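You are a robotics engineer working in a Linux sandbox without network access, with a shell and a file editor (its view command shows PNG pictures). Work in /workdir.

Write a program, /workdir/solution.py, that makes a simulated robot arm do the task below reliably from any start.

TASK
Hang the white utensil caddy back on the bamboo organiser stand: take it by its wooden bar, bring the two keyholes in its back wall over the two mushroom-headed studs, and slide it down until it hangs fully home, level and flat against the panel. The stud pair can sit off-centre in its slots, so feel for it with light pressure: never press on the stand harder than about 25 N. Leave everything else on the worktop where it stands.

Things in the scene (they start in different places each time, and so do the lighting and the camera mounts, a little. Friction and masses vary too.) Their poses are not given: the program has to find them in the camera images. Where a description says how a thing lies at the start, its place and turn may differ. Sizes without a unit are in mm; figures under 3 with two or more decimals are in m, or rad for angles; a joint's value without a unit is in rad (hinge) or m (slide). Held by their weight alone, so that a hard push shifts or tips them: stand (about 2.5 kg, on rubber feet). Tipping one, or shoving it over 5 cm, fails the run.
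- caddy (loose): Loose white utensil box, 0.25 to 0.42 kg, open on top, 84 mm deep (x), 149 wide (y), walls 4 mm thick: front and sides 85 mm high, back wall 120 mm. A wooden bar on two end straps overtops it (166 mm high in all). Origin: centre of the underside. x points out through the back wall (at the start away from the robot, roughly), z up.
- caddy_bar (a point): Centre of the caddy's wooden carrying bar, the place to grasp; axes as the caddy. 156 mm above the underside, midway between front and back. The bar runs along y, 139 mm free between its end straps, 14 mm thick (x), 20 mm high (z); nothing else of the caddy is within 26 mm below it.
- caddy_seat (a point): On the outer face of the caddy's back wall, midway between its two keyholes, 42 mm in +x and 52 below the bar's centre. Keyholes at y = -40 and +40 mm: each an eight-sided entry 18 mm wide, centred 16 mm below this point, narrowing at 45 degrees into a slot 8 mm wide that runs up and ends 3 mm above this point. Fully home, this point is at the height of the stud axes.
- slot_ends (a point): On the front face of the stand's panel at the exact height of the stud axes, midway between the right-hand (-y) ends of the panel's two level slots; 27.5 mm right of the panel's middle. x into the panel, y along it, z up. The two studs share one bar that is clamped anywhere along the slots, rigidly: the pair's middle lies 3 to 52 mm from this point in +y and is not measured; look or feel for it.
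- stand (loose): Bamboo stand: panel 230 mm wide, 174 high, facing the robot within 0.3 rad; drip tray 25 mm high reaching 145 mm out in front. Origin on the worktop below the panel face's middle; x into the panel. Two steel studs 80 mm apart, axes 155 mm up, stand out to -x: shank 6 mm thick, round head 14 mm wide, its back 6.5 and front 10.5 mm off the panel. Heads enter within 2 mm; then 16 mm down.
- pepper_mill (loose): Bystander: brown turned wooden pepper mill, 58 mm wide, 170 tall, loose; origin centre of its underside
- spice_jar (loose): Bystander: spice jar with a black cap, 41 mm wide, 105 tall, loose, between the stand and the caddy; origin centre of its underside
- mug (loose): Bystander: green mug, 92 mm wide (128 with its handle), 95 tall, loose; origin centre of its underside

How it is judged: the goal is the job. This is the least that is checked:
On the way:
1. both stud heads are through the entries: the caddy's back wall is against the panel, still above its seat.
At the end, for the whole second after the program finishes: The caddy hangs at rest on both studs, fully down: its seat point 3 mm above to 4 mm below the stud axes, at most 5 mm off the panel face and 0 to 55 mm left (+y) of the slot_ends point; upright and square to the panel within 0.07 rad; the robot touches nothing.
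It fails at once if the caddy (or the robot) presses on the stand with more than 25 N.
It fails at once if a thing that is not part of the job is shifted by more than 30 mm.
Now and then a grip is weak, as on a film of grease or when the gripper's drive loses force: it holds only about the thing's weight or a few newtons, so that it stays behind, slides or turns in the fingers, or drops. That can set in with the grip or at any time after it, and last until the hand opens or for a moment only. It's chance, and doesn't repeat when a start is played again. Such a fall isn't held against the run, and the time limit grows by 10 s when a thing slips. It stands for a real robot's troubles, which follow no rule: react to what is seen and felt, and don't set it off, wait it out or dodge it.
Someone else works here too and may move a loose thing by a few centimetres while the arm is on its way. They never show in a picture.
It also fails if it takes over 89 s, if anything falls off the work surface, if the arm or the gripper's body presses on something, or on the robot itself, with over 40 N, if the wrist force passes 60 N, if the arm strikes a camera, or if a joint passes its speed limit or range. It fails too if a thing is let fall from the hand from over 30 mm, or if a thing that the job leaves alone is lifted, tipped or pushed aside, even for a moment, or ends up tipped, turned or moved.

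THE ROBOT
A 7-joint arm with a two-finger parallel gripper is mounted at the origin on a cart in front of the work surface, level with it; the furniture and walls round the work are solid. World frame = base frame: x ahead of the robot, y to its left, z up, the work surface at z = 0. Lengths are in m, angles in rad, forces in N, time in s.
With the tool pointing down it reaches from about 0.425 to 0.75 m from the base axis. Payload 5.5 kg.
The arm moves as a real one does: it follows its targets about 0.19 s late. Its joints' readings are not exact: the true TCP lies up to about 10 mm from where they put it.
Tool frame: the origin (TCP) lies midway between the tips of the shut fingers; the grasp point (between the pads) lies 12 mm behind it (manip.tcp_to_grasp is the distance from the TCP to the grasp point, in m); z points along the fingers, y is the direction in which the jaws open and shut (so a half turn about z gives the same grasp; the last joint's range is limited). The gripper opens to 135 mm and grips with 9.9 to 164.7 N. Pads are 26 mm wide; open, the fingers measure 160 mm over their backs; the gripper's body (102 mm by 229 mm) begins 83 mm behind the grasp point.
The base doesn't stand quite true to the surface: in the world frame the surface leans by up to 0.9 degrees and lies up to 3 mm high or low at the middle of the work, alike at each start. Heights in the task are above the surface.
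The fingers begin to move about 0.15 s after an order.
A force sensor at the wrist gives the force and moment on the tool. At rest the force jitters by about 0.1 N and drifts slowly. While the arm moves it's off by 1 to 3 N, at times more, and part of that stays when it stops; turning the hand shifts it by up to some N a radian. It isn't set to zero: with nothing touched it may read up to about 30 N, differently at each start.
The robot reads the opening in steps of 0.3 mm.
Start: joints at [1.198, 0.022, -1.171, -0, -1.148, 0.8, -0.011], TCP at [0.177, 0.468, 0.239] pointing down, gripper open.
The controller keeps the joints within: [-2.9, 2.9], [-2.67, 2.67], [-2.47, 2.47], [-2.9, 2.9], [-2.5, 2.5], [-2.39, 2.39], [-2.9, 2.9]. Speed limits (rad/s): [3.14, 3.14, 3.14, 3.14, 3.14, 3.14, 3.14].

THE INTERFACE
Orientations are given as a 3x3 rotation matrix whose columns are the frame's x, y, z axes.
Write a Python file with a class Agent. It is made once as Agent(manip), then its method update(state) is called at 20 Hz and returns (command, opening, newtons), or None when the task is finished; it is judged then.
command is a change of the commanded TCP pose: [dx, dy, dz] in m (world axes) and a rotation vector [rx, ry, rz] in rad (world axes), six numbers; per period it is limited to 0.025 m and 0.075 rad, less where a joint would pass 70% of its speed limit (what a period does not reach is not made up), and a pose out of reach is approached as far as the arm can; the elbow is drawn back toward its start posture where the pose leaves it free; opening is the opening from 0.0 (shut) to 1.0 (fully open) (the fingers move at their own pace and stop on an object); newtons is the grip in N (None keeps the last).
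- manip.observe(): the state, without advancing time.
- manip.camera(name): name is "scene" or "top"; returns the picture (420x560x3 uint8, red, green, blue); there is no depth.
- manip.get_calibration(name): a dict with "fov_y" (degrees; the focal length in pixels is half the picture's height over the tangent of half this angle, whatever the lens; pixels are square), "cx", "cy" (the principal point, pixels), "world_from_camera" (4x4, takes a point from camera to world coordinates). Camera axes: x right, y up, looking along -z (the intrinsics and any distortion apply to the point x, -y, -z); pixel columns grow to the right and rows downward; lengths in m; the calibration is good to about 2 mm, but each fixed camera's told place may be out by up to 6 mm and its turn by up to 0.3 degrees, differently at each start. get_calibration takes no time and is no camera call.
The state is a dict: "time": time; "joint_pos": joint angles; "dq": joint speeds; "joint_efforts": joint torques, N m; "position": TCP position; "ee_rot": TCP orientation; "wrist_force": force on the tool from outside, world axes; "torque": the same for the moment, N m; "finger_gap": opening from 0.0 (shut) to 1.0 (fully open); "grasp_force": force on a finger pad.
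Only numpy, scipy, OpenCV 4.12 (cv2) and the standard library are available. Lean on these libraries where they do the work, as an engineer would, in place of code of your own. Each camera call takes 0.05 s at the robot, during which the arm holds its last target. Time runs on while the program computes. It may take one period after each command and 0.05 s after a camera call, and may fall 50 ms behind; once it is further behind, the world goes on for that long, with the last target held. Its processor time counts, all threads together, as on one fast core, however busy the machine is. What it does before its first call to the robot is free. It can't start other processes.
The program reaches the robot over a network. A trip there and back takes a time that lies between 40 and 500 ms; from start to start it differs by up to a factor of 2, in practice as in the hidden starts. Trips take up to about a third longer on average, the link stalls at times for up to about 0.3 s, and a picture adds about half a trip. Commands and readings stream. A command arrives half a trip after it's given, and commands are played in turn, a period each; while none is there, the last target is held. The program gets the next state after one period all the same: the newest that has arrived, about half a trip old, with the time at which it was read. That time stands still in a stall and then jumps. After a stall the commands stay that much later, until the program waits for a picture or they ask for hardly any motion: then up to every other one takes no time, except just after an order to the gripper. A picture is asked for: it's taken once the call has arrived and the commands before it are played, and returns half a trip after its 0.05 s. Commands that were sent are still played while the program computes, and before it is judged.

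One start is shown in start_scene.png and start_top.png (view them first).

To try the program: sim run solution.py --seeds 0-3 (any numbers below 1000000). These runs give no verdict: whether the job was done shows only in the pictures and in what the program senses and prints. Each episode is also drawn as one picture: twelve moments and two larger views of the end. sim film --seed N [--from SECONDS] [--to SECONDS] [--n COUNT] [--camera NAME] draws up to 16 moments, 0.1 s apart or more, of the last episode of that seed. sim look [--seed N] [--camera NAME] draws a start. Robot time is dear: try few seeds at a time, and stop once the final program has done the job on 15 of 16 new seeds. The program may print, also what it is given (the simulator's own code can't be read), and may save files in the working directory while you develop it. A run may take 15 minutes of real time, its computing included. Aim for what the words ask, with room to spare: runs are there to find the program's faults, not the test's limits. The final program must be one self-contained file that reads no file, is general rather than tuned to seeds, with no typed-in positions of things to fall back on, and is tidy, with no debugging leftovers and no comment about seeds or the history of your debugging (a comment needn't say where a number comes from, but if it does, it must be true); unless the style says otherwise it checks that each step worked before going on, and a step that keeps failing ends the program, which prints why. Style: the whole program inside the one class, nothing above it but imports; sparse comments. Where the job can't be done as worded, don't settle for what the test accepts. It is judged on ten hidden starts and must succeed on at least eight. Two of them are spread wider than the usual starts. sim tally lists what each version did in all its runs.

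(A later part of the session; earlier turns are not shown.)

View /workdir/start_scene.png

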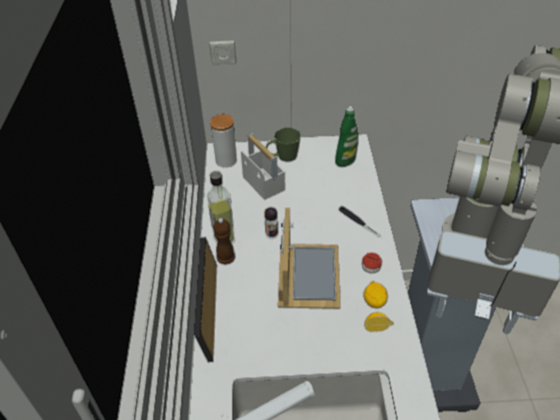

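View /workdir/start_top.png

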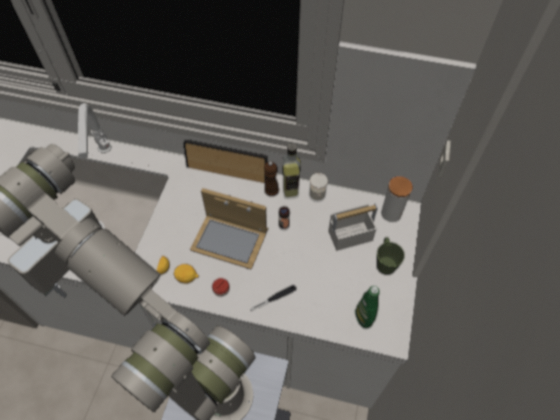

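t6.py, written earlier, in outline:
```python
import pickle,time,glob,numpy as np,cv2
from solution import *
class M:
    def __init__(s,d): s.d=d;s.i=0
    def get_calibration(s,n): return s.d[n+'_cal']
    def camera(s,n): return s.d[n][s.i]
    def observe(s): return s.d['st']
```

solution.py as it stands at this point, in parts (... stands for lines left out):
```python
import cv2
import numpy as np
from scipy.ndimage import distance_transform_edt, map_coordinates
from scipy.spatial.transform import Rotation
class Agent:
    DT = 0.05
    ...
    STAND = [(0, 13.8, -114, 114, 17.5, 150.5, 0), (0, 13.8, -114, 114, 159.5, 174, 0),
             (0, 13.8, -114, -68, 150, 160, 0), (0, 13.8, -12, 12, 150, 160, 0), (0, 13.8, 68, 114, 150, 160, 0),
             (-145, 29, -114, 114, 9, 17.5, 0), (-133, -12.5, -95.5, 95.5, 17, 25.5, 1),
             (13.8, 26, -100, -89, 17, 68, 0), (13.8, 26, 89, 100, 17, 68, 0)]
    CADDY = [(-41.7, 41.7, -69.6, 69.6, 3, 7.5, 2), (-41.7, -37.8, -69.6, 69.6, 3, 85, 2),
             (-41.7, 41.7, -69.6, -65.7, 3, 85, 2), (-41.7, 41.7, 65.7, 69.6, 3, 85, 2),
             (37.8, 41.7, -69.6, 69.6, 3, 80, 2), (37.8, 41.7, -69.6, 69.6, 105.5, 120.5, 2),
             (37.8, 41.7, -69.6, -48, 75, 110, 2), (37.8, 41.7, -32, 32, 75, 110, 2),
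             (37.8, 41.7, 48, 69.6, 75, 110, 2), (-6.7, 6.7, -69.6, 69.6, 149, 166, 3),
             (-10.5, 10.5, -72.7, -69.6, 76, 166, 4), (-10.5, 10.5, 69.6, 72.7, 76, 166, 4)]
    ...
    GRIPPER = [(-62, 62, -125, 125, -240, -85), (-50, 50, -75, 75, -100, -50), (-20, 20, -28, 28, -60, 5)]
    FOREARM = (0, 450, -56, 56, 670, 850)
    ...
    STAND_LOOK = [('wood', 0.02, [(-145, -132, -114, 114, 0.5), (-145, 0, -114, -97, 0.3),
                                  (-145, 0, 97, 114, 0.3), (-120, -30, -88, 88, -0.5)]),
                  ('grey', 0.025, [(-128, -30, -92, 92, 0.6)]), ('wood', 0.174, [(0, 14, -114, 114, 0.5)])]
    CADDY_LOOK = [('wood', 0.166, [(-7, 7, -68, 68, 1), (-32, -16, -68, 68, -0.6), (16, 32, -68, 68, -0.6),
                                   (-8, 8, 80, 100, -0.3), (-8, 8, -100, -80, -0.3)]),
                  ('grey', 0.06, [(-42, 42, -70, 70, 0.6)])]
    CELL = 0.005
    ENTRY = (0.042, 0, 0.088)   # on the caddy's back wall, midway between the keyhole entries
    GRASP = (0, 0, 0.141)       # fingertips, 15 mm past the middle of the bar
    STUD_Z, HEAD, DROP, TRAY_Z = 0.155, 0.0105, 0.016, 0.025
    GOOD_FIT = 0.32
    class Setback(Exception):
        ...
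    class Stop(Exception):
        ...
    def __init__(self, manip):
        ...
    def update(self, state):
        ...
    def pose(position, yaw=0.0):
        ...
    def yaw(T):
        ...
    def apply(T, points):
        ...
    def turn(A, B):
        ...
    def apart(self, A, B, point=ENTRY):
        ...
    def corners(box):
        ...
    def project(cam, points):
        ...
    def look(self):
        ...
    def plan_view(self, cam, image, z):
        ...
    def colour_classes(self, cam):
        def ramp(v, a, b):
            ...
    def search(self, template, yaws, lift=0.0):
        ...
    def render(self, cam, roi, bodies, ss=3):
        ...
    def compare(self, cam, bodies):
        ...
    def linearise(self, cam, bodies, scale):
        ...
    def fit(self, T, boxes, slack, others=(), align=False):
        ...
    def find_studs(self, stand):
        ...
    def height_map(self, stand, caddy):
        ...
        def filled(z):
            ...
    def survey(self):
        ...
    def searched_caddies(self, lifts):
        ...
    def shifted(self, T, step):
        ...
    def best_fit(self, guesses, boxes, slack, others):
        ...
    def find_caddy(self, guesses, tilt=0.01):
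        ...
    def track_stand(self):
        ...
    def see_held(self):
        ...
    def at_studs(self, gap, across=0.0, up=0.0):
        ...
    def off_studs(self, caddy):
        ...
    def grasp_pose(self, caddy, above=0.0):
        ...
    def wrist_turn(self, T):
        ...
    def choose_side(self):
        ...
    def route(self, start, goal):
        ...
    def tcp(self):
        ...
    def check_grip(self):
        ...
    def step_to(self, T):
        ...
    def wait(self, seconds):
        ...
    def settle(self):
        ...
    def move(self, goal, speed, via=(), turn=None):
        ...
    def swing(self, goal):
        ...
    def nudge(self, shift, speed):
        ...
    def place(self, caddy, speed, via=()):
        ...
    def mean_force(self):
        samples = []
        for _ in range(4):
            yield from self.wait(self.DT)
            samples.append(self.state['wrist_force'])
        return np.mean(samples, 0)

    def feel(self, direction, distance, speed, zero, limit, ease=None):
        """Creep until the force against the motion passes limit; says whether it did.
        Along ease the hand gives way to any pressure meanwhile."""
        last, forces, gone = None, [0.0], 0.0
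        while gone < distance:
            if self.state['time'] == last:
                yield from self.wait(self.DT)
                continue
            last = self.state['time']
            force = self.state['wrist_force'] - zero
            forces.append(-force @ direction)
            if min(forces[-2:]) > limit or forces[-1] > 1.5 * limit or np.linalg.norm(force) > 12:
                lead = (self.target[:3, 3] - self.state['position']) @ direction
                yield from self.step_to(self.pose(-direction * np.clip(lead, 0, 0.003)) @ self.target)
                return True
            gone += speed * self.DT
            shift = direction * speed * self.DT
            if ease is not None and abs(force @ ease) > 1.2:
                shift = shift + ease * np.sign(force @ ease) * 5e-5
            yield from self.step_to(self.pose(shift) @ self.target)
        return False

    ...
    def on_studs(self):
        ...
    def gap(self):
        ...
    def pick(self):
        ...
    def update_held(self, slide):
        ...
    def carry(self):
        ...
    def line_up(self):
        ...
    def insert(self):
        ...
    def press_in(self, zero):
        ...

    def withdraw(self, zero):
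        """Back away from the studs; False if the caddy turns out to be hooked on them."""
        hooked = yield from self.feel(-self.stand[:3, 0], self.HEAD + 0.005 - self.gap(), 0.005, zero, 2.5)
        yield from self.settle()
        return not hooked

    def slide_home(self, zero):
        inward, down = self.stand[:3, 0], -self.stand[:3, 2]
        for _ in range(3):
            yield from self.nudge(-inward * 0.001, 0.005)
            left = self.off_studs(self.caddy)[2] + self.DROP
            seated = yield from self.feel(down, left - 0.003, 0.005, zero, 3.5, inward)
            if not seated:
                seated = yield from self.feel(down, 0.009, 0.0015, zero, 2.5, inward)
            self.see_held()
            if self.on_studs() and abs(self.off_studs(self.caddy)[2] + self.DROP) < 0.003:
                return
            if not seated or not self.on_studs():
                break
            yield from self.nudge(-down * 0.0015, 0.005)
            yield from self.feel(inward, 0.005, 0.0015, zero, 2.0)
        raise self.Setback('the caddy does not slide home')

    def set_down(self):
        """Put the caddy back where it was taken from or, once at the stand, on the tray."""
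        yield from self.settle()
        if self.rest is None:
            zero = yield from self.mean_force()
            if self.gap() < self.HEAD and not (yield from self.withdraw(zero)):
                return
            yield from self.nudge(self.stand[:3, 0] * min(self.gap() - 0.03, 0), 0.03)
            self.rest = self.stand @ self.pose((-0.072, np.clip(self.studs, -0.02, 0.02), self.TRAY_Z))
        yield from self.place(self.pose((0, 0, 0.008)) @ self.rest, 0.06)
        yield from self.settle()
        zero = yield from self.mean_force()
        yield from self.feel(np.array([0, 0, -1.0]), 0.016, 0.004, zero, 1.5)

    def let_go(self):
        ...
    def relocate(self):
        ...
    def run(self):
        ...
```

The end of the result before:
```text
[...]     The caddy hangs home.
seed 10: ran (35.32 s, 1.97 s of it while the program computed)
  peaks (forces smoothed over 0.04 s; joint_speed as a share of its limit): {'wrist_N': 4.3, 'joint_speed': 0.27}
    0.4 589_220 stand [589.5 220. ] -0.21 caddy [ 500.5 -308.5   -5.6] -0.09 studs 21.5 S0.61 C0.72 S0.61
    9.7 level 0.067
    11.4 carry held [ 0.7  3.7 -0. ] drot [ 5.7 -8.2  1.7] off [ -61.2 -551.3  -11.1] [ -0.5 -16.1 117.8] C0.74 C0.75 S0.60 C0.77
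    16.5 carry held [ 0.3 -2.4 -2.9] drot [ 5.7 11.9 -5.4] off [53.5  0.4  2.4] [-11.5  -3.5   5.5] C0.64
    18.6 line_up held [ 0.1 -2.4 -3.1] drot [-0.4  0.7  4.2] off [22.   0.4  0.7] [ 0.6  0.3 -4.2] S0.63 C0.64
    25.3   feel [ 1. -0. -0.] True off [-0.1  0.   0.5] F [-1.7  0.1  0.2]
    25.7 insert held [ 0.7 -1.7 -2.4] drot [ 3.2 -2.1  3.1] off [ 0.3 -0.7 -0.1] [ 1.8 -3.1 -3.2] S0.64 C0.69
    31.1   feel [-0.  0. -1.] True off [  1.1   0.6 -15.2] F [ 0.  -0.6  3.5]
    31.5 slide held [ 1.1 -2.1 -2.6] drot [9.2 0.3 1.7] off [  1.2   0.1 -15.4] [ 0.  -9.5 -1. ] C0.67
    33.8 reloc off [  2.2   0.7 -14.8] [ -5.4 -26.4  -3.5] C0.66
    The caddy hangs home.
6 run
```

```bash
cd /workdir; cat > t8.py <<'E'
import pickle,time,glob,numpy as np,cv2
from solution import *
from t6 import M
np.set_printoptions(precision=1,suppress=True,linewidth=200)
T=[]
for i in (1,3,2,4,5,6,7,8,9,10):
    a=Agent(M(pickle.load(open('data/s%02d.pkl'%i,'rb'))));a.survey();row=[]
    for cam in a.cams[::-1]:
        (u0,v0),m,e,_=a.compare(cam,[(a.stand,a.STAND)]); seen=m+e
        px = a.project(cam, a.apply(a.stand, [(0, y, 0.12) for y in np.linspace(-0.07, 0.07, 15)])) - (u0, v0)
        r,g,b=np.median(seen[px[:, 1].astype(int), px[:, 0].astype(int)], 0)
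        st=e[...,2]-b/r*e[...,0]
        y,z=np.meshgrid(np.arange(.065,-.065,-.0004)+a.studs,np.arange(.18,.135,-.0004))
        px=(a.project(cam,a.apply(a.stand,np.dstack([0*y-.0085,y,z])))-(u0,v0)).astype(np.float32)
        for im in (seen,np.dstack([st*3+60]*3))[:2 if cam['name']=='top' else 1]:
            w=cv2.remap(im,px,None,cv2.INTER_CUBIC)
            for c in (62,262): cv2.circle(w,(c,62),17,(255,0,0))
            row.append(w)
    T.append(np.hstack(row))
cv2.imwrite('pics/z.png',cv2.resize(np.vstack(T).clip(0,255).astype(np.uint8)[...,::-1],None,fx=1.6,fy=1.6))
E
export OMP_NUM_THREADS=1 OPENBLAS_NUM_THREADS=1; python3 t8.py
```

View /workdir/pics/z.png

```text
0.60 0.73 0.60 0.60 0.72 0.60 0.56 0.74 0.56 0.54 0.48 0.54 0.47 0.62 0.46 0.58 0.76 0.58 0.63 0.55 0.63 0.49 0.67 0.49 0.46 0.76 0.51 0.61 0.72 0.61
```

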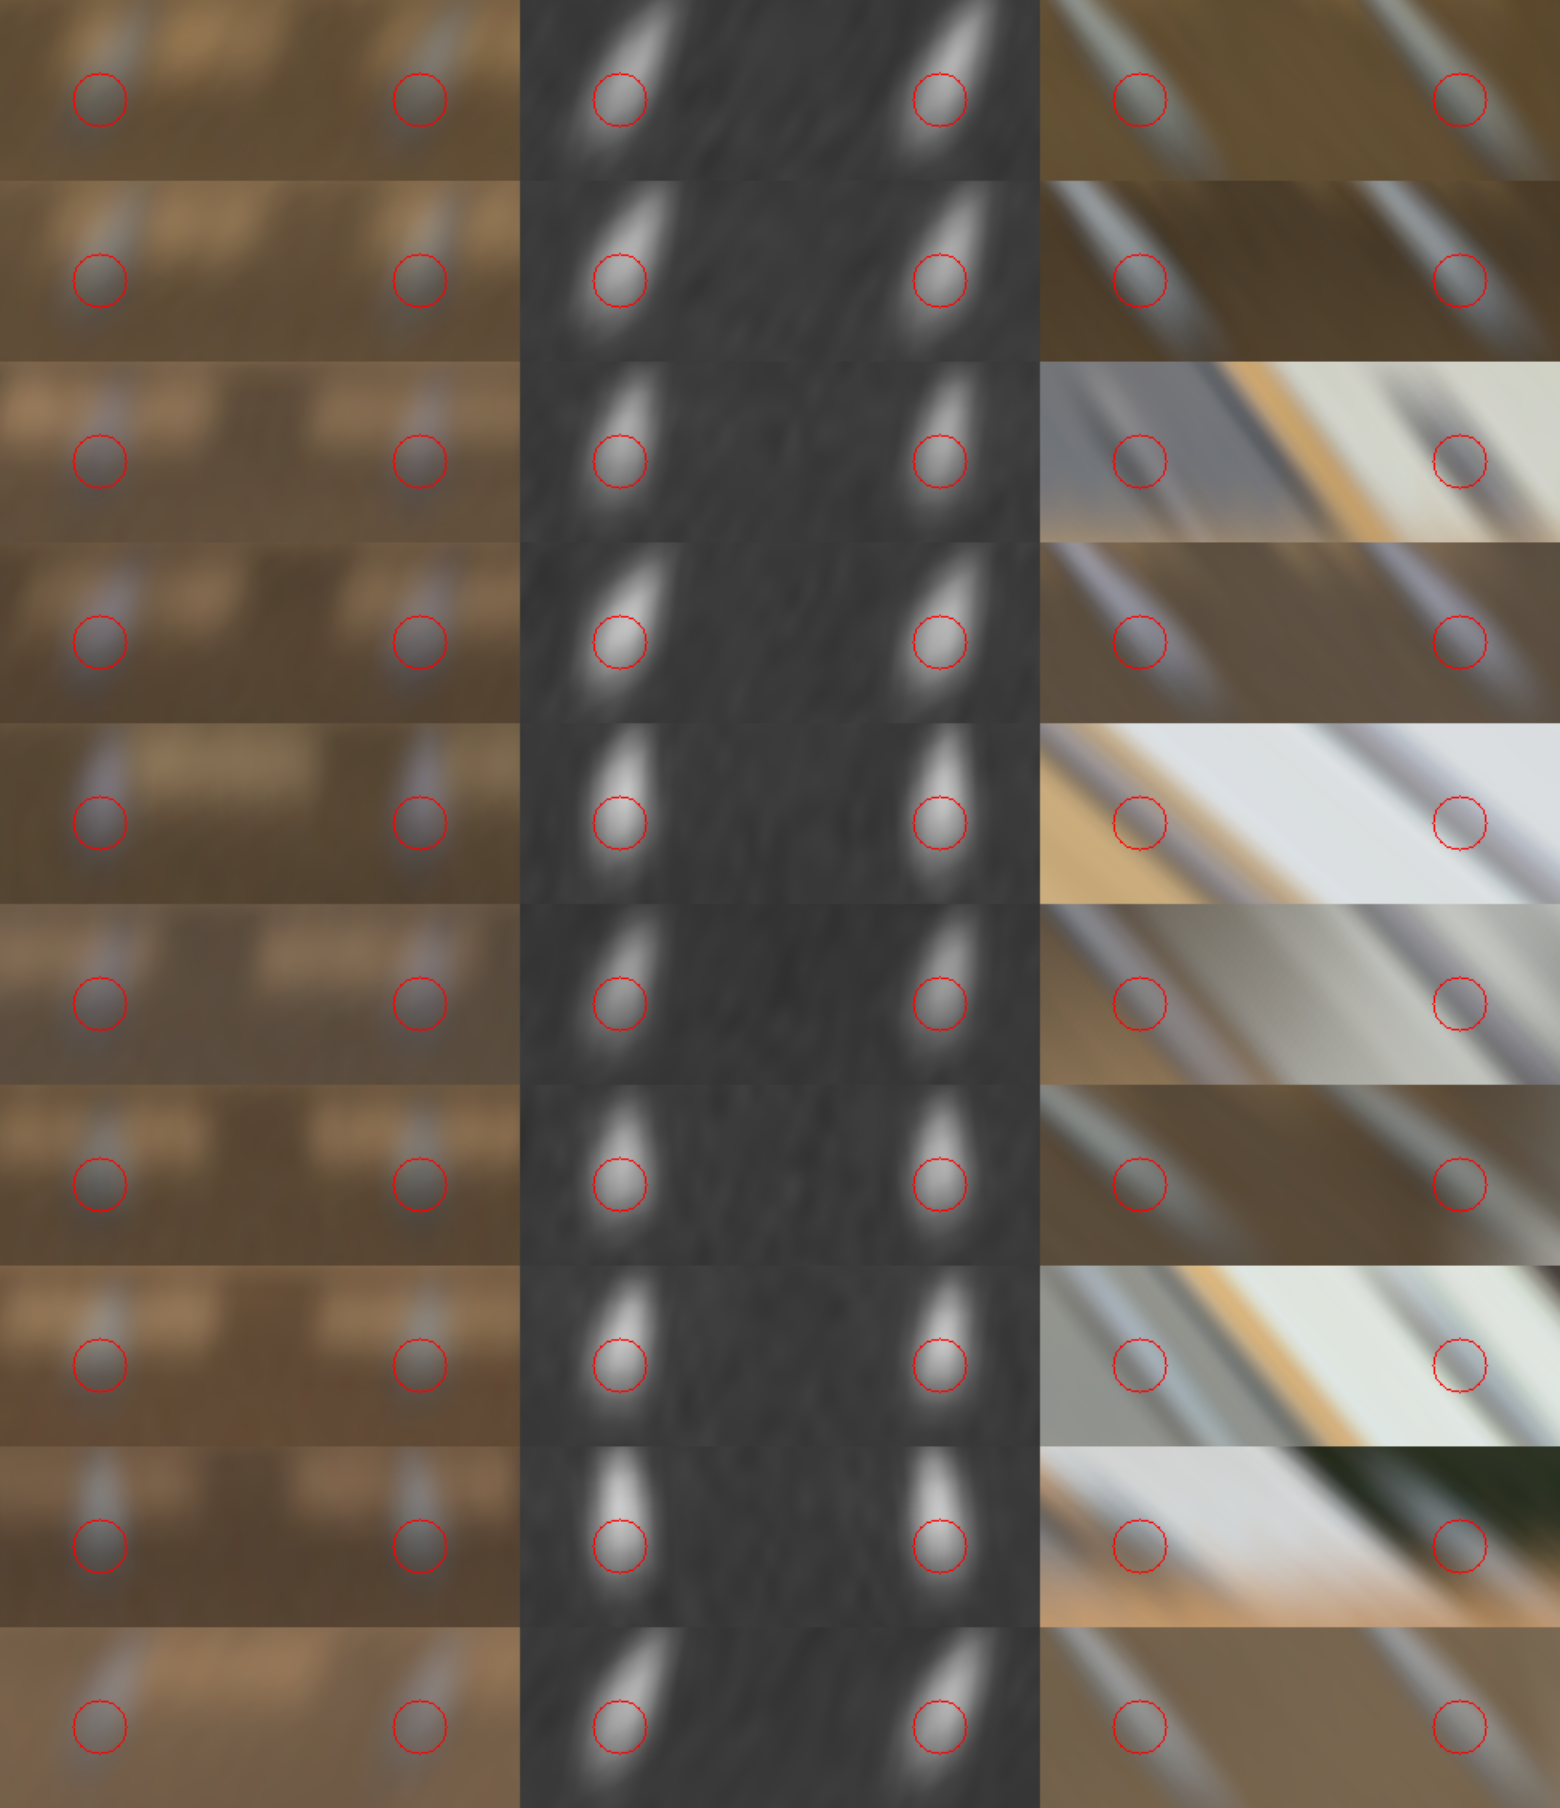

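```bash
cd /workdir; python3 - <<'E'
s=open('solution.py').read()
s=s.replace("limit, ease=None):","limit, ease=()):").replace("Along ease the hand gives way to any pressure meanwhile.","Along the axes in ease the hand gives way to pressure meanwhile.")
s=s.replace("""            if ease is not None and abs(force @ ease) > 1.2:
                shift = shift + ease * np.sign(force @ ease) * 5e-5
""","""            for axis in ease:
                if abs(force @ axis) > 1.2:
                    shift = shift + axis * np.sign(force @ axis) * 7e-5
""")
a=s.index("    def slide_home("); b=s.index("    def set_down(")
s=s[:a]+'''    def slide_home(self, zero):
        inward, across, up = self.stand[:3, :3].T
        yield from self.nudge(-inward * 0.001, 0.005)
        for _ in range(5):
            left = self.off_studs(self.caddy)[2] + self.DROP
            stopped = yield from self.feel(-up, left - 0.003, 0.004, zero, 3.0, (inward, across))
            if not stopped:
                stopped = yield from self.feel(-up, 0.009, 0.0015, zero, 2.5, (inward, across))
            sideways = (self.state['wrist_force'] - zero) @ across
            self.see_held()
            if self.on_studs() and abs(self.off_studs(self.caddy)[2] + self.DROP) < 0.003:
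                return
            if not stopped or not self.on_studs():
                break
            if abs(sideways) > 1:
                # The shanks are on the slopes that lead into the slots.
                yield from self.nudge(across * np.sign(sideways) * 0.0013, 0.005)
                yield from self.wait(0.4)
            else:
                # The wall is resting on the heads: it has to go closer to the panel.
                yield from self.nudge(up * 0.0015, 0.005)
                yield from self.feel(inward, 0.005, 0.0015, zero, 2.0)
        raise self.Setback('the caddy does not slide home')

'''+s[b:]
open('solution.py','w').write(s)
E
cat solution.py dbg.txt > ex.py; sim run ex.py --seeds 7,11,12,13,14,15,16,17 | grep -v -e drawn -e printed:
```

```text
seed 7: ran (38.27 s, 3.27 s of it while the program computed)
  peaks (forces smoothed over 0.04 s; joint_speed as a share of its limit): {'wrist_N': 5.06, 'joint_speed': 0.3}
    0.4 646_250 stand [ 646.5 -250.5] -0.16 caddy [517.2 200.5   3.7] -0.12 studs -1.5 S0.63 C0.55 S0.62
    8.5 level 0.067
    10.2 carry held [0.3 2.1 0.8] drot [ 3.2 -0.5  7.1] off [160.3 427.8 -19.1] [-3.6 -8.4 24.4] C0.68 C0.65 S0.60 C0.66
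    14.7 carry held [-1.3  5.9  3. ] drot [  0.3   4.4 -13.8] off [63.8  2.  -2.2] [-3.5  0.1 13.7] C0.67
    16.9 line_up held [-0.9  5.8  3.1] drot [-2.9 -2.8  0. ] off [21.8  0.1  0.4] [ 4.3  1.9 -0.1] S0.66 C0.67
    23.8   feel [ 1. -0. -0.] True off [-0.2  0.4  0.5] F [-1.1  0.2  0.2]
    24.2 insert held [-1.1  6.5  2.8] drot [ 4.1 -1.6 -0.4] off [0.1 0.7 0.9] [ 2.4 -4.  -0. ] S0.65 C0.66
    27.4   feel [-0.  0. -1.] True off [ 0.6  0.6 -8.4] F [-0.2 -4.1  3.4]
    27.9 slide held [-1.3  6.3  2.8] drot [9.7 4.6 2.3] off [ 0.8  0.1 -8.4] [-5.2 -9.8 -2. ] C0.66
    33.6   feel [-0.  0. -1.] True off [  0.8  -1.3 -17.2] F [-0.4 -0.1  4.4]
    34.1 slide held [-0.4  6.6  2.8] drot [ 8.5 -4.1  2. ] off [  1.3  -1.7 -16.6] [  3.6 -10.   -2.7] C0.68
    36.5 reloc off [  1.8  -0.8 -16.5] [  3.7 -21.7  -6.4] C0.62
    The caddy hangs home.
seed 11: ran (33.81 s, 2.81 s of it while the program computed)
  peaks (forces smoothed over 0.04 s; joint_speed as a share of its limit): {'wrist_N': 4.65, 'joint_speed': 0.25}
    0.3 648_130 stand [648.1 130.2] -0.28 caddy [ 468.4 -129.     0.6] -0.54 studs 5.6 S0.64 C0.74 S0.64
    10.1 level 0.067
    11.7 carry held [0.4 4.5 0.4] drot [ 6.4 -1.2 -3.1] off [  65.1 -313.9  -16.5] [  -3.1  -16.3 -254.4] C0.74 C0.76 S0.64 C0.78
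    15.2 carry held [-0.7  4.2  1.8] drot [ 4.9 -0.6  0.1] off [59.3  1.5 -1.7] [ 0.4 -5.3 -0.2] C0.67
    17.3 line_up held [-0.7  4.   2.2] drot [-4.5 -1.5  0.1] off [22.2  0.9 -0. ] [4.6 3.5 0.1] S0.65 C0.66
    24.0   feel [ 1. -0. -0.] True off [ 0.1 -0.1  0.5] F [-1.1  0.1  0.3]
    24.4 insert held [-0.4  4.2  2.9] drot [-4.9 -0.1 -3. ] off [ 0.3 -0.3 -0.3] [1.7 4.5 2.8] S0.65 C0.68
    30.1   feel [-0.  0. -1.] True off [  1.2   0.8 -14.9] F [-1.  -0.4  3.1]
    30.4 slide held [-0.2  4.4  2.8] drot [ 3.3 -3.7 -1.9] off [  1.4   0.5 -15.4] [ 4.4 -5.   2.3] C0.66
    32.4 reloc off [  2.3   0.6 -15.4] [ 17.3 -22.4   1.4] C0.64
    The caddy hangs home.
seed 12: ran (33.73 s, 1.69 s of it while the program computed)
  peaks (forces smoothed over 0.04 s; joint_speed as a share of its limit): {'wrist_N': 4.96, 'joint_speed': 0.25}
    0.3 487_193 stand [ 487.  -193.5] -0.19 caddy [630.6 117.    1.9] -0.2 studs 16.6 S0.52 C0.74 S0.52
    7.7 level 0.1
    9.4 carry held [-0.5  0.   1.1] drot [-0.2  1.9 -5. ] off [-122.6  317.   -17.8] [-4.7 -2.3  5.3] C0.77 C0.77 S0.54 C0.76
    14.6 carry held [-0.7  2.  -0.3] drot [-2.2 -9.5  7. ] off [62.2  1.  34.4] [11.1  0.2 -7. ] C0.67
    16.8 line_up held [-0.4  2.7 -0.2] drot [0.9 1.5 2.7] off [22.6 -0.2  0.5] [-0.5 -1.  -2.8] S0.54 C0.54
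    23.0   feel [ 1. -0. -0.] True off [0.5 0.6 0.5] F [-1.7  0.1  0.5]
    23.4 insert held [-0.2  2.8  0.1] drot [-3.4  1.   3. ] off [ 0.7  0.2 -0.1] [ 1.4  3.7 -3. ] S0.58 C0.53
    29.7   feel [-0.  0. -1.] True off [  2.1  -0.9 -16.1] F [-0.6  0.8  4.4]
    30.2 slide held [-0.3  2.7 -0. ] drot [ 1.3 -1.9 -1.3] off [  2.   -0.8 -16.4] [ 2.2 -1.4  0.8] C0.54
    32.2 reloc off [  2.5  -0.5 -16.6] [  4.4 -12.   -1.2] C0.53
    The caddy hangs home.
seed 13: ran (37.81 s, 3.23 s of it while the program computed)
  peaks (forces smoothed over 0.04 s; joint_speed as a share of its limit): {'wrist_N': 3.93, 'joint_speed': 0.3}; upsets: ['caddy was moved 32 mm at 3.6 s']
    0.4 616_169 stand [ 616.7 -169.6] -0.14 caddy [673.3 186.6   4.5] -0.88 studs 22.6 S0.59 C0.72 S0.60
    10.4 level 0.067
    12.0 carry held [-1.4 -3.8  0.2] drot [-14.8   4.1   4.5] off [-25.4 279.9 -18.4] [  -3.4   15.2 -750.2] C0.74 C0.74 C0.75 S0.59 C0.73
    16.2 carry held [ 3.5 -2.6  1.1] drot [ -0.1 -10.7  -9.7] off [61.  -3.6 -0.9] [11.6 -1.7  9.8] C0.62
    18.6 line_up held [ 3.7 -3.4  1.3] drot [-7.6 -0.9  2.8] off [21.4  0.2  0.1] [ 3.3  7.2 -2.8] S0.62 C0.56
    26.6   feel [ 1. -0. -0.] True off [-0.5  1.   0.4] F [-1.6  0.2  0.2]
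    27.1 insert held [ 4.  -3.   1.5] drot [ 0.1 -2.3  5.1] off [-0.2  0.5  0.2] [ 4.4  0.2 -4.5] S0.62 C0.62
    33.9   feel [-0.  0. -1.] True off [  0.9  -0.8 -16.8] F [-0.8  0.3  4.6]
    34.3 slide held [ 4.  -2.9  1.3] drot [ 7.1 -2.9 -2.1] off [  1.   -0.9 -16.7] [ 3.5 -7.7  2.4] C0.58
    36.4 reloc off [  1.8  -0.6 -16.1] [  3.9 -21.   -5.5] C0.54
    The caddy hangs home.
seed 14: ran (35.1 s, 2.63 s of it while the program computed)
  peaks (forces smoothed over 0.04 s; joint_speed as a share of its limit): {'wrist_N': 7.73, 'joint_speed': 0.28}
    0.3 673_128 stand [ 673.3 -128.8] 0.22 caddy [570.  261.    4.2] 0.03 studs 3.3 S0.53 C0.70 S0.53
    8.9 level 0.067
    10.4 carry held [-0.3  0.7  0.7] drot [3.9 3.8 0.2] off [-25.4 394.1 -20.6] [  -7.5    4.3 -182.9] C0.74 C0.74 S0.46 C0.75
    14.5 carry held [ 1.6 -0.3  3.3] drot [-1.6 -1.1 -0.6] off [60.7  2.1 -2. ] [-2.  -2.   0.6] C0.65
    16.5 line_up held [ 2.1 -0.3  3.4] drot [ 0.7  0.4 -3.1] off [21.7  0.9  0.5] [-1.1  0.5  3.1] S0.56 C0.62
    23.7   feel [1. 0. 0.] True off [-0.2  0.3  0.4] F [-1.7 -0.3  0.4]
    24.0 insert held [ 1.2 -0.5  4.1] drot [-0.   2.6  3.4] off [-0.  -0.6 -0.2] [ 1.6  1.4 -3.5] S0.56 C0.62
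    31.2   feel [-0.  0. -1.] True off [  1.    0.  -16.8] F [-0.6 -0.5  3.5]
    31.6 slide held [ 1.4 -0.5  3.8] drot [-4.2  4.   3. ] off [  1.   -0.7 -17.1] [ 3.6 -3.8 -3.5] C0.60
    33.6 reloc off [  2.2  -0.2 -17. ] [ 10.5 -18.3  -0.7] C0.58
    The caddy hangs home.
seed 15: ran (32.9 s, 2.0 s of it while the program computed)
  peaks (forces smoothed over 0.04 s; joint_speed as a share of its limit): {'wrist_N': 5.47, 'joint_speed': 0.25}
    0.3 593_219 stand [ 593.5 -219.2] -0.19 caddy [451.1 233.3   5.9] -0.35 studs -1.5 S0.56 C0.68 S0.57
    7.2 level 0.067
    8.6 carry held [0.2 0.7 1. ] drot [ 2.5 -0.3 -0.6] off [186.5 413.9 -22.6] [ -11.2   -7.9 -154.7] C0.75 C0.73 S0.61 C0.73
    12.8 carry held [-1.2  5.6  4.3] drot [-1.1 -3.   1.7] off [65.   1.8 -3.6] [ 4.4  0.2 -1.7] C0.68
    14.9 line_up held [-0.8  4.8  4.7] drot [-11.2  -3.3  -2.2] off [21.6  0.5 -0.3] [6.9 9.9 2.3] S0.60 C0.64
    22.2   feel [ 1. -0. -0.] True off [-0.5  0.2  0.4] F [-1.8 -0.1  0.3]
    22.6 insert held [-0.6  5.9  4.4] drot [4.4 0.2 1.7] off [0.2 0.5 0.9] [ 1.1 -3.8 -1.8] S0.60 C0.69
    29.2   feel [-0.  0. -1.] True off [  1.   -1.1 -17. ] F [-1.2  0.1  4.2]
    29.5 slide held [-0.5  5.6  4.8] drot [ 6.8 -0.5 -0.5] off [  1.5  -1.3 -17. ] [-0.1 -6.7  0.3] C0.66
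    31.5 reloc off [  1.9  -0.7 -16.1] [ -0.  -21.8  -4.7] C0.59
    The caddy hangs home.
seed 16: ran (37.43 s, 2.27 s of it while the program computed)
  peaks (forces smoothed over 0.04 s; joint_speed as a share of its limit): {'wrist_N': 4.25, 'joint_speed': 0.25}; upsets: ['caddy was moved 20 mm at 4.9 s']
    0.4 545_183 stand [ 545.  -183.6] -0.09 caddy [550.4 150.2   2.9] 0.03 studs 15.1 S0.56 C0.66 S0.56
    11.1 level 0.067
    12.9 carry held [ 0.3 -2.5  0.2] drot [-8.8 -0.3  6.8] off [-36.2 322.1 -20.4] [-13.2  -5.5 104.1] C0.67 C0.67 C0.67 S0.56 C0.70
    16.4 carry held [ 2.2 -4.   2.1] drot [1.2 2.8 1.2] off [61.4  2.3 -1.3] [ 1.6  1.3 -1.2] C0.66
    18.6 line_up held [ 2.  -3.6  3. ] drot [ 4.1 -1.9 -6.4] off [21.8  0.3 -0.6] [-2.7  4.4  6.5] S0.57 C0.68
    25.4   feel [ 1. -0.  0.] True off [-0.2  0.3  0.5] F [-1.4 -0.3  0.3]
    25.8 insert held [ 1.5 -4.2  3.6] drot [1.2 0.  0.8] off [ 0.3 -0.3 -0.1] [-1.   1.9 -1. ] S0.59 C0.71
    33.4   feel [ 0.  0. -1.] True off [  0.3  -0.5 -17.9] F [ 0.6 -0.3  3.7]
    33.9 slide held [ 1.7 -4.4  3.4] drot [-2.2  1.   2.1] off [  0.9  -1.  -18.2] [-0.5 -2.3 -1.7] C0.68
    36.0 reloc off [  1.2  -0.7 -17.5] [  1.4 -15.1 -13.6] C0.55
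    The caddy hangs home.
seed 17: ran (33.67 s, 2.96 s of it while the program computed)
  peaks (forces smoothed over 0.04 s; joint_speed as a share of its limit): {'wrist_N': 4.54, 'joint_speed': 0.23}
    0.3 646_188 stand [646.1 188.7] -0.07 caddy [ 512.3 -175.    -3. ] 0.1 studs -23.2 S0.52 C0.64 S0.51
    9.5 level 0.067
    11.1 carry held [-0.2 -0.4 -0.8] drot [-4.4  1.3  3.8] off [  66.8 -340.7  -15.2] [ -4.  -14.3 174.8] C0.67 C0.70 S0.56 C0.71
    14.7 carry held [-0.6  1.4 -1.2] drot [  0.2 -13.4   0.4] off [58.1 -1.   0. ] [-14.7   1.4  -0.3] C0.60
    16.9 line_up held [-1.3  0.7 -0.2] drot [-9.2  1.6 -4.7] off [22.1 -0.1 -0.1] [-0.4 -9.2  4.6] S0.56 C0.65
    23.0   feel [ 1. -0. -0.] True off [1.1 0.4 0.4] F [-1.3  0.1  0.5]
    23.4 insert held [-1.5  0.5  0.3] drot [-7.4 -0.6 -0.9] off [0.8 0.1 0.2] [-2.3 -6.2  1. ] S0.55 C0.57
    29.8   feel [-0.  0. -1.] True off [  2.6   0.5 -15.8] F [ 0.4 -2.3  3. ]
    30.1 slide held [-1.2  0.1  0.5] drot [-10.5  -1.6   0.2] off [  2.4  -0.2 -16.2] [ -3.2 -10.4   1.2] C0.57
    32.2 reloc off [  2.6  -0.6 -16.3] [ -1.5 -23.4   2.6] C0.60
    The caddy hangs home.
8 run
```

```bash
cd /workdir; cat > inj.txt <<'E'

Dbg = Agent
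class Agent(Dbg):
    done=False; n=0
    def survey(s):
        super().survey()
        s.mode=MODES.get(s.name); s.P('MODE',s.mode)
        if s.mode=='stud': s.studs+=.004
    def line_up(s):
        yield from super().line_up()
        if s.mode=='regrasp' and not s.done:
            s.done=True; raise s.Setback('injected')
    def update(s,st):
        r=super().update(st)
        if r and s.holding and not s.done and isinstance(s.mode,tuple):
            if s.tag==s.mode[0] and eval(s.mode[1],dict(o=s.off_studs(s.tcp()@s.held)*1e3)): s.done=True; s.n=8; s.P('DROP')
        if r and s.n>0:
            s.n-=1; r=(r[0],.2,r[2])
        return r
E
(cat solution.py dbg.txt inj.txt; echo "MODES={'648_130':'stud','625_268':'regrasp','593_219':('carry','abs(o[1])<190'),'646_188':('insert','o[0]<9')}") > ex.py; sim run ex.py --seeds 11,1,15,17 | grep -v -e printed:
```

```text
seed 11: ran (49.87 s, 3.13 s of it while the program computed)
  peaks (forces smoothed over 0.04 s; joint_speed as a share of its limit): {'wrist_N': 5.52, 'joint_speed': 0.25}
    0.3 648_130 stand [648.1 130.2] -0.28 caddy [ 468.4 -129.     0.6] -0.54 studs 5.6 S0.64 C0.74 S0.64
    0.3 MODE stud
    10.2 level 0.067
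    11.8 carry held [0.4 4.6 0.5] drot [ 6.6 -1.6 -2.3] off [  65.2 -317.9  -16.7] [  -2.8  -16.7 -254.9] C0.74 C0.76 S0.64 C0.78
    15.3 carry held [-0.7  4.1  1.9] drot [ 4.5 -2.8 -0.7] off [59.2  1.6 -1.6] [ 2.6 -5.5  0.6] C0.66
    17.4 line_up held [-0.7  4.1  2.3] drot [-3.2  0.5  0.2] off [22.3  0.8  0. ] [ 2.4  2.9 -0.1] S0.66 C0.66
    20.8   feel [ 1. -0. -0.] True off [10.4  0.3  0.4] F [-2.8  0.3  0.8]
    21.2 insert held [-0.8  4.2  2.7] drot [-6.2  0.8 -0.7] off [10.4  0.3 -0.4] [2.  7.9 0.9] S0.66 C0.67
    25.8   feel [ 1. -0. -0.] True off [10.4  2.2  2.5] F [-2.6  0.1  0.7]
    26.1 insert held [-0.6  4.1  2.6] drot [-5.5  0.1 -1.2] off [10.4  2.1  1.9] [2.7 6.9 1.6] C0.66
    31.1   feel [ 1. -0. -0.] True off [10.2 -2.  -1.7] F [-2.5  0.1  0.5]
    31.5 insert held [-0.7  4.2  2.7] drot [-4.2  1.2 -1.3] off [10.3 -2.1 -2.4] [0.1 5.5 1.4] C0.66
    39.4   feel [ 1. -0. -0.] True off [ 0.2 -2.7  1. ] F [-1.   0.2  0.4]
    39.9 insert held [-0.5  4.2  2.9] drot [-4.9 -0.8 -4. ] off [ 0.3 -2.7  0.2] [2.8 4.3 3.8] C0.69
    45.9   feel [-0.  0. -1.] True off [  1.4  -4.7 -14.9] F [-0.4 -0.7  3.4]
    46.3 slide held [-0.5  4.3  2.7] drot [ 1.4 -3.6 -1.5] off [  1.5  -4.7 -15.4] [ 3.8 -3.3  1.8] C0.66
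    48.4 reloc off [  2.2  -4.9 -15.8] [ 18.9 -20.9   2.3] C0.64
    The caddy hangs home.
seed 1: ran (53.89 s, 3.75 s of it while the program computed)
  peaks (forces smoothed over 0.04 s; joint_speed as a share of its limit): {'wrist_N': 4.37, 'joint_speed': 0.26}
    0.3 625_268 stand [625.5 268.6] -0.26 caddy [ 589.6 -175.8   -6. ] -0.15 studs 9.7 S0.60 C0.73 S0.60
    0.3 MODE regrasp
    9.6 level 0.067
    11.3 carry held [0.9 1.7 1.1] drot [ 3.7  0.6 -4.8] off [-118.4 -442.7  -10.2] [-13.8  -8.4 113.6] C0.74 C0.74 S0.60 C0.78
    15.8 carry held [ 0.4 -1.8 -2.8] drot [5.3 8.9 8.9] off [56.1 -0.1  3.8] [-8.8 -3.  -8.9] C0.63
    18.0 line_up held [ 0.7 -1.5 -2.7] drot [ 1.2 -2.9 -4.8] off [22.2  0.6  0.5] [ 3.8 -2.5  4.7] S0.63 C0.63
    18.0 s: injected
    23.7   feel [ 0.  0. -1.] True off [ 29.7  -0.3 -46.5] F [-0.6  0.6  2.1]
    25.8 reloc off [ 29.9  -0.7 -46.2] [-2.4 -2.   0.5] S0.64 C0.65
    30.3 level 0.067
    31.6 carry held [ 0.  -1.2  0.4] drot [ 1.8 -1.1  0.5] off [ 31.1   0.7 -16. ] [-12.7  -5.6   0.2] C0.65 C0.63 S0.65 C0.64
    33.9 carry held [-0.2 -1.9  0.6] drot [-5.   2.8 -0.7] off [59.4  0.5 -0.8] [-0.2  5.1  0.7] C0.63
    35.9 line_up held [ 0.  -1.4  0.4] drot [ 3.6 -2.8 -1.4] off [22.7  0.9  0.9] [ 4.  -4.3  1.7] S0.63 C0.64
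    43.0   feel [ 1. -0. -0.] True off [-0.2  0.6  0.4] F [-1.4  0.  -0. ]
    43.4 insert held [ 0.3 -0.9  1.4] drot [0.9 2.4 0.7] off [ 0.2  0.1 -0.5] [-1.   0.3 -0.4] S0.64 C0.64
    49.5   feel [-0.  0. -1.] True off [  1.3   0.5 -15.2] F [-0.4 -0.3  3.3]
    49.9 slide held [ 0.9 -0.9  0.9] drot [8.7 2.7 2. ] off [  1.6  -0.1 -15.5] [-2.9 -8.3 -1.5] C0.64
    52.3 reloc off [  2.    0.3 -15.7] [ -6.7 -23.9  -2.1] C0.66
    The caddy hangs home.
seed 15: ran (49.04 s, 5.47 s of it while the program computed)
  peaks (forces smoothed over 0.04 s; joint_speed as a share of its limit): {'wrist_N': 22.0, 'joint_speed': 0.37}
    0.3 593_219 stand [ 593.5 -219.2] -0.19 caddy [451.1 233.3   5.9] -0.35 studs -1.5 S0.56 C0.68 S0.57
    0.3 MODE ('carry', 'abs(o[1])<190')
    7.8 level 0.067
    9.2 carry held [-0.2  0.8  0.5] drot [ 4.  -0.3 -0.7] off [186.4 414.  -22.3] [ -11.6   -9.2 -155. ] C0.75 C0.73 S0.61 C0.74
    11.5 DROP
    12.4 s: the caddy slipped out of the fingers
    19.4 reloc off [146.9  87.9 -41.4] [-204.  -190.4 -108.4] C-0.16 C-0.15 C0.69
    24.3 level 0.067
    26.1 carry held [0.8 4.2 2.7] drot [  5.5 -10.2  -1.8] off [130.3  73.2 -19.7] [ -2.3 -14.  -98.8] C0.69 C0.68 S0.55 C0.67
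    28.3 carry held [0.1 5.2 3.6] drot [ 4.5  3.5 -4. ] off [60.9  1.1 -1. ] [-2.9 -3.7  3.9] C0.68
    30.3 line_up held [0.3 4.6 3.8] drot [-6.8 -3.6  0.7] off [21.6  0.2  0.1] [ 5.9  5.7 -0.8] S0.59 C0.63
    37.9   feel [ 1. -0. -0.] True off [-0.1  0.5  0.4] F [-1.8  0.1  0.5]
    38.2 insert held [0.5 5.4 4.2] drot [3.  0.4 1.1] off [0.5 0.2 0.2] [ 0.6 -2.1 -1.4] S0.59 C0.69
    45.2   feel [-0.  0. -1.] True off [  1.1   0.1 -17. ] F [-0.5  0.2  4.2]
    45.5 slide held [0.4 5.4 3.9] drot [ 6.4  0.9 -1.6] off [  1.6  -0.  -16.9] [-1.1 -7.   1.3] C0.66
    47.5 reloc off [  2.6   0.7 -16.1] [ -2.6 -21.8  -1.9] C0.61
    The caddy hangs home.
seed 17: ran (34.99 s, 3.22 s of it while the program computed)
  peaks (forces smoothed over 0.04 s; joint_speed as a share of its limit): {'wrist_N': 4.59, 'joint_speed': 0.23}
    0.3 646_188 stand [646.1 188.7] -0.07 caddy [ 512.3 -175.    -3. ] 0.1 studs -23.2 S0.52 C0.64 S0.51
    0.3 MODE ('insert', 'o[0]<9')
    9.5 level 0.067
    11.1 carry held [-0.2 -0.4 -0.8] drot [-4.4  1.3  3.8] off [  66.8 -340.7  -15.2] [ -4.  -14.3 174.8] C0.67 C0.70 S0.56 C0.71
    15.0 carry held [-0.7  1.5 -1.2] drot [ -0.2 -13.1  -1. ] off [58.  -0.9  0. ] [-14.4   1.    1.1] C0.60
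    17.3 line_up held [-1.4  0.8 -0.1] drot [-9.2  1.8 -4.9] off [22.  -0.1 -0.2] [-0.1 -9.2  4.8] S0.56 C0.65
    21.0 DROP
    21.7   feel [ 1. -0. -0.] True off [6.8 0.4 0.7] F [-2.7  0.2  5.3]
    25.4   feel [ 1. -0. -0.] True off [ 1.6 -0.2  0.4] F [-4.1  0.   1.3]
    25.7 insert held [-3.1  0.5  6.5] drot [-10.3   3.7   1.6] off [ 0.8 -1.7 -5.6] [  1.  -10.5  -1.9] S0.55 C0.58
    31.1   feel [-0.  0. -1.] True off [  3.2   0.8 -10.6] F [-0.6  0.1  3.6]
    31.4 slide held [-2.9  1.   6.2] drot [-13.1  -0.3  -2.4] off [  2.4  -0.6 -16.4] [ -1.7 -13.    2.6] C0.55
    33.5 reloc off [  2.6  -0.5 -16.1] [ -2.1 -23.8   2. ] C0.60
    The caddy hangs home.
seed 1 drawn, picture: /workdir/pics/film_38_1.png
seed 11 drawn, picture: /workdir/pics/film_38_11.png
seed 15 drawn, picture: /workdir/pics/film_38_15.png
seed 17 drawn, picture: /workdir/pics/film_38_17.png
4 run
```

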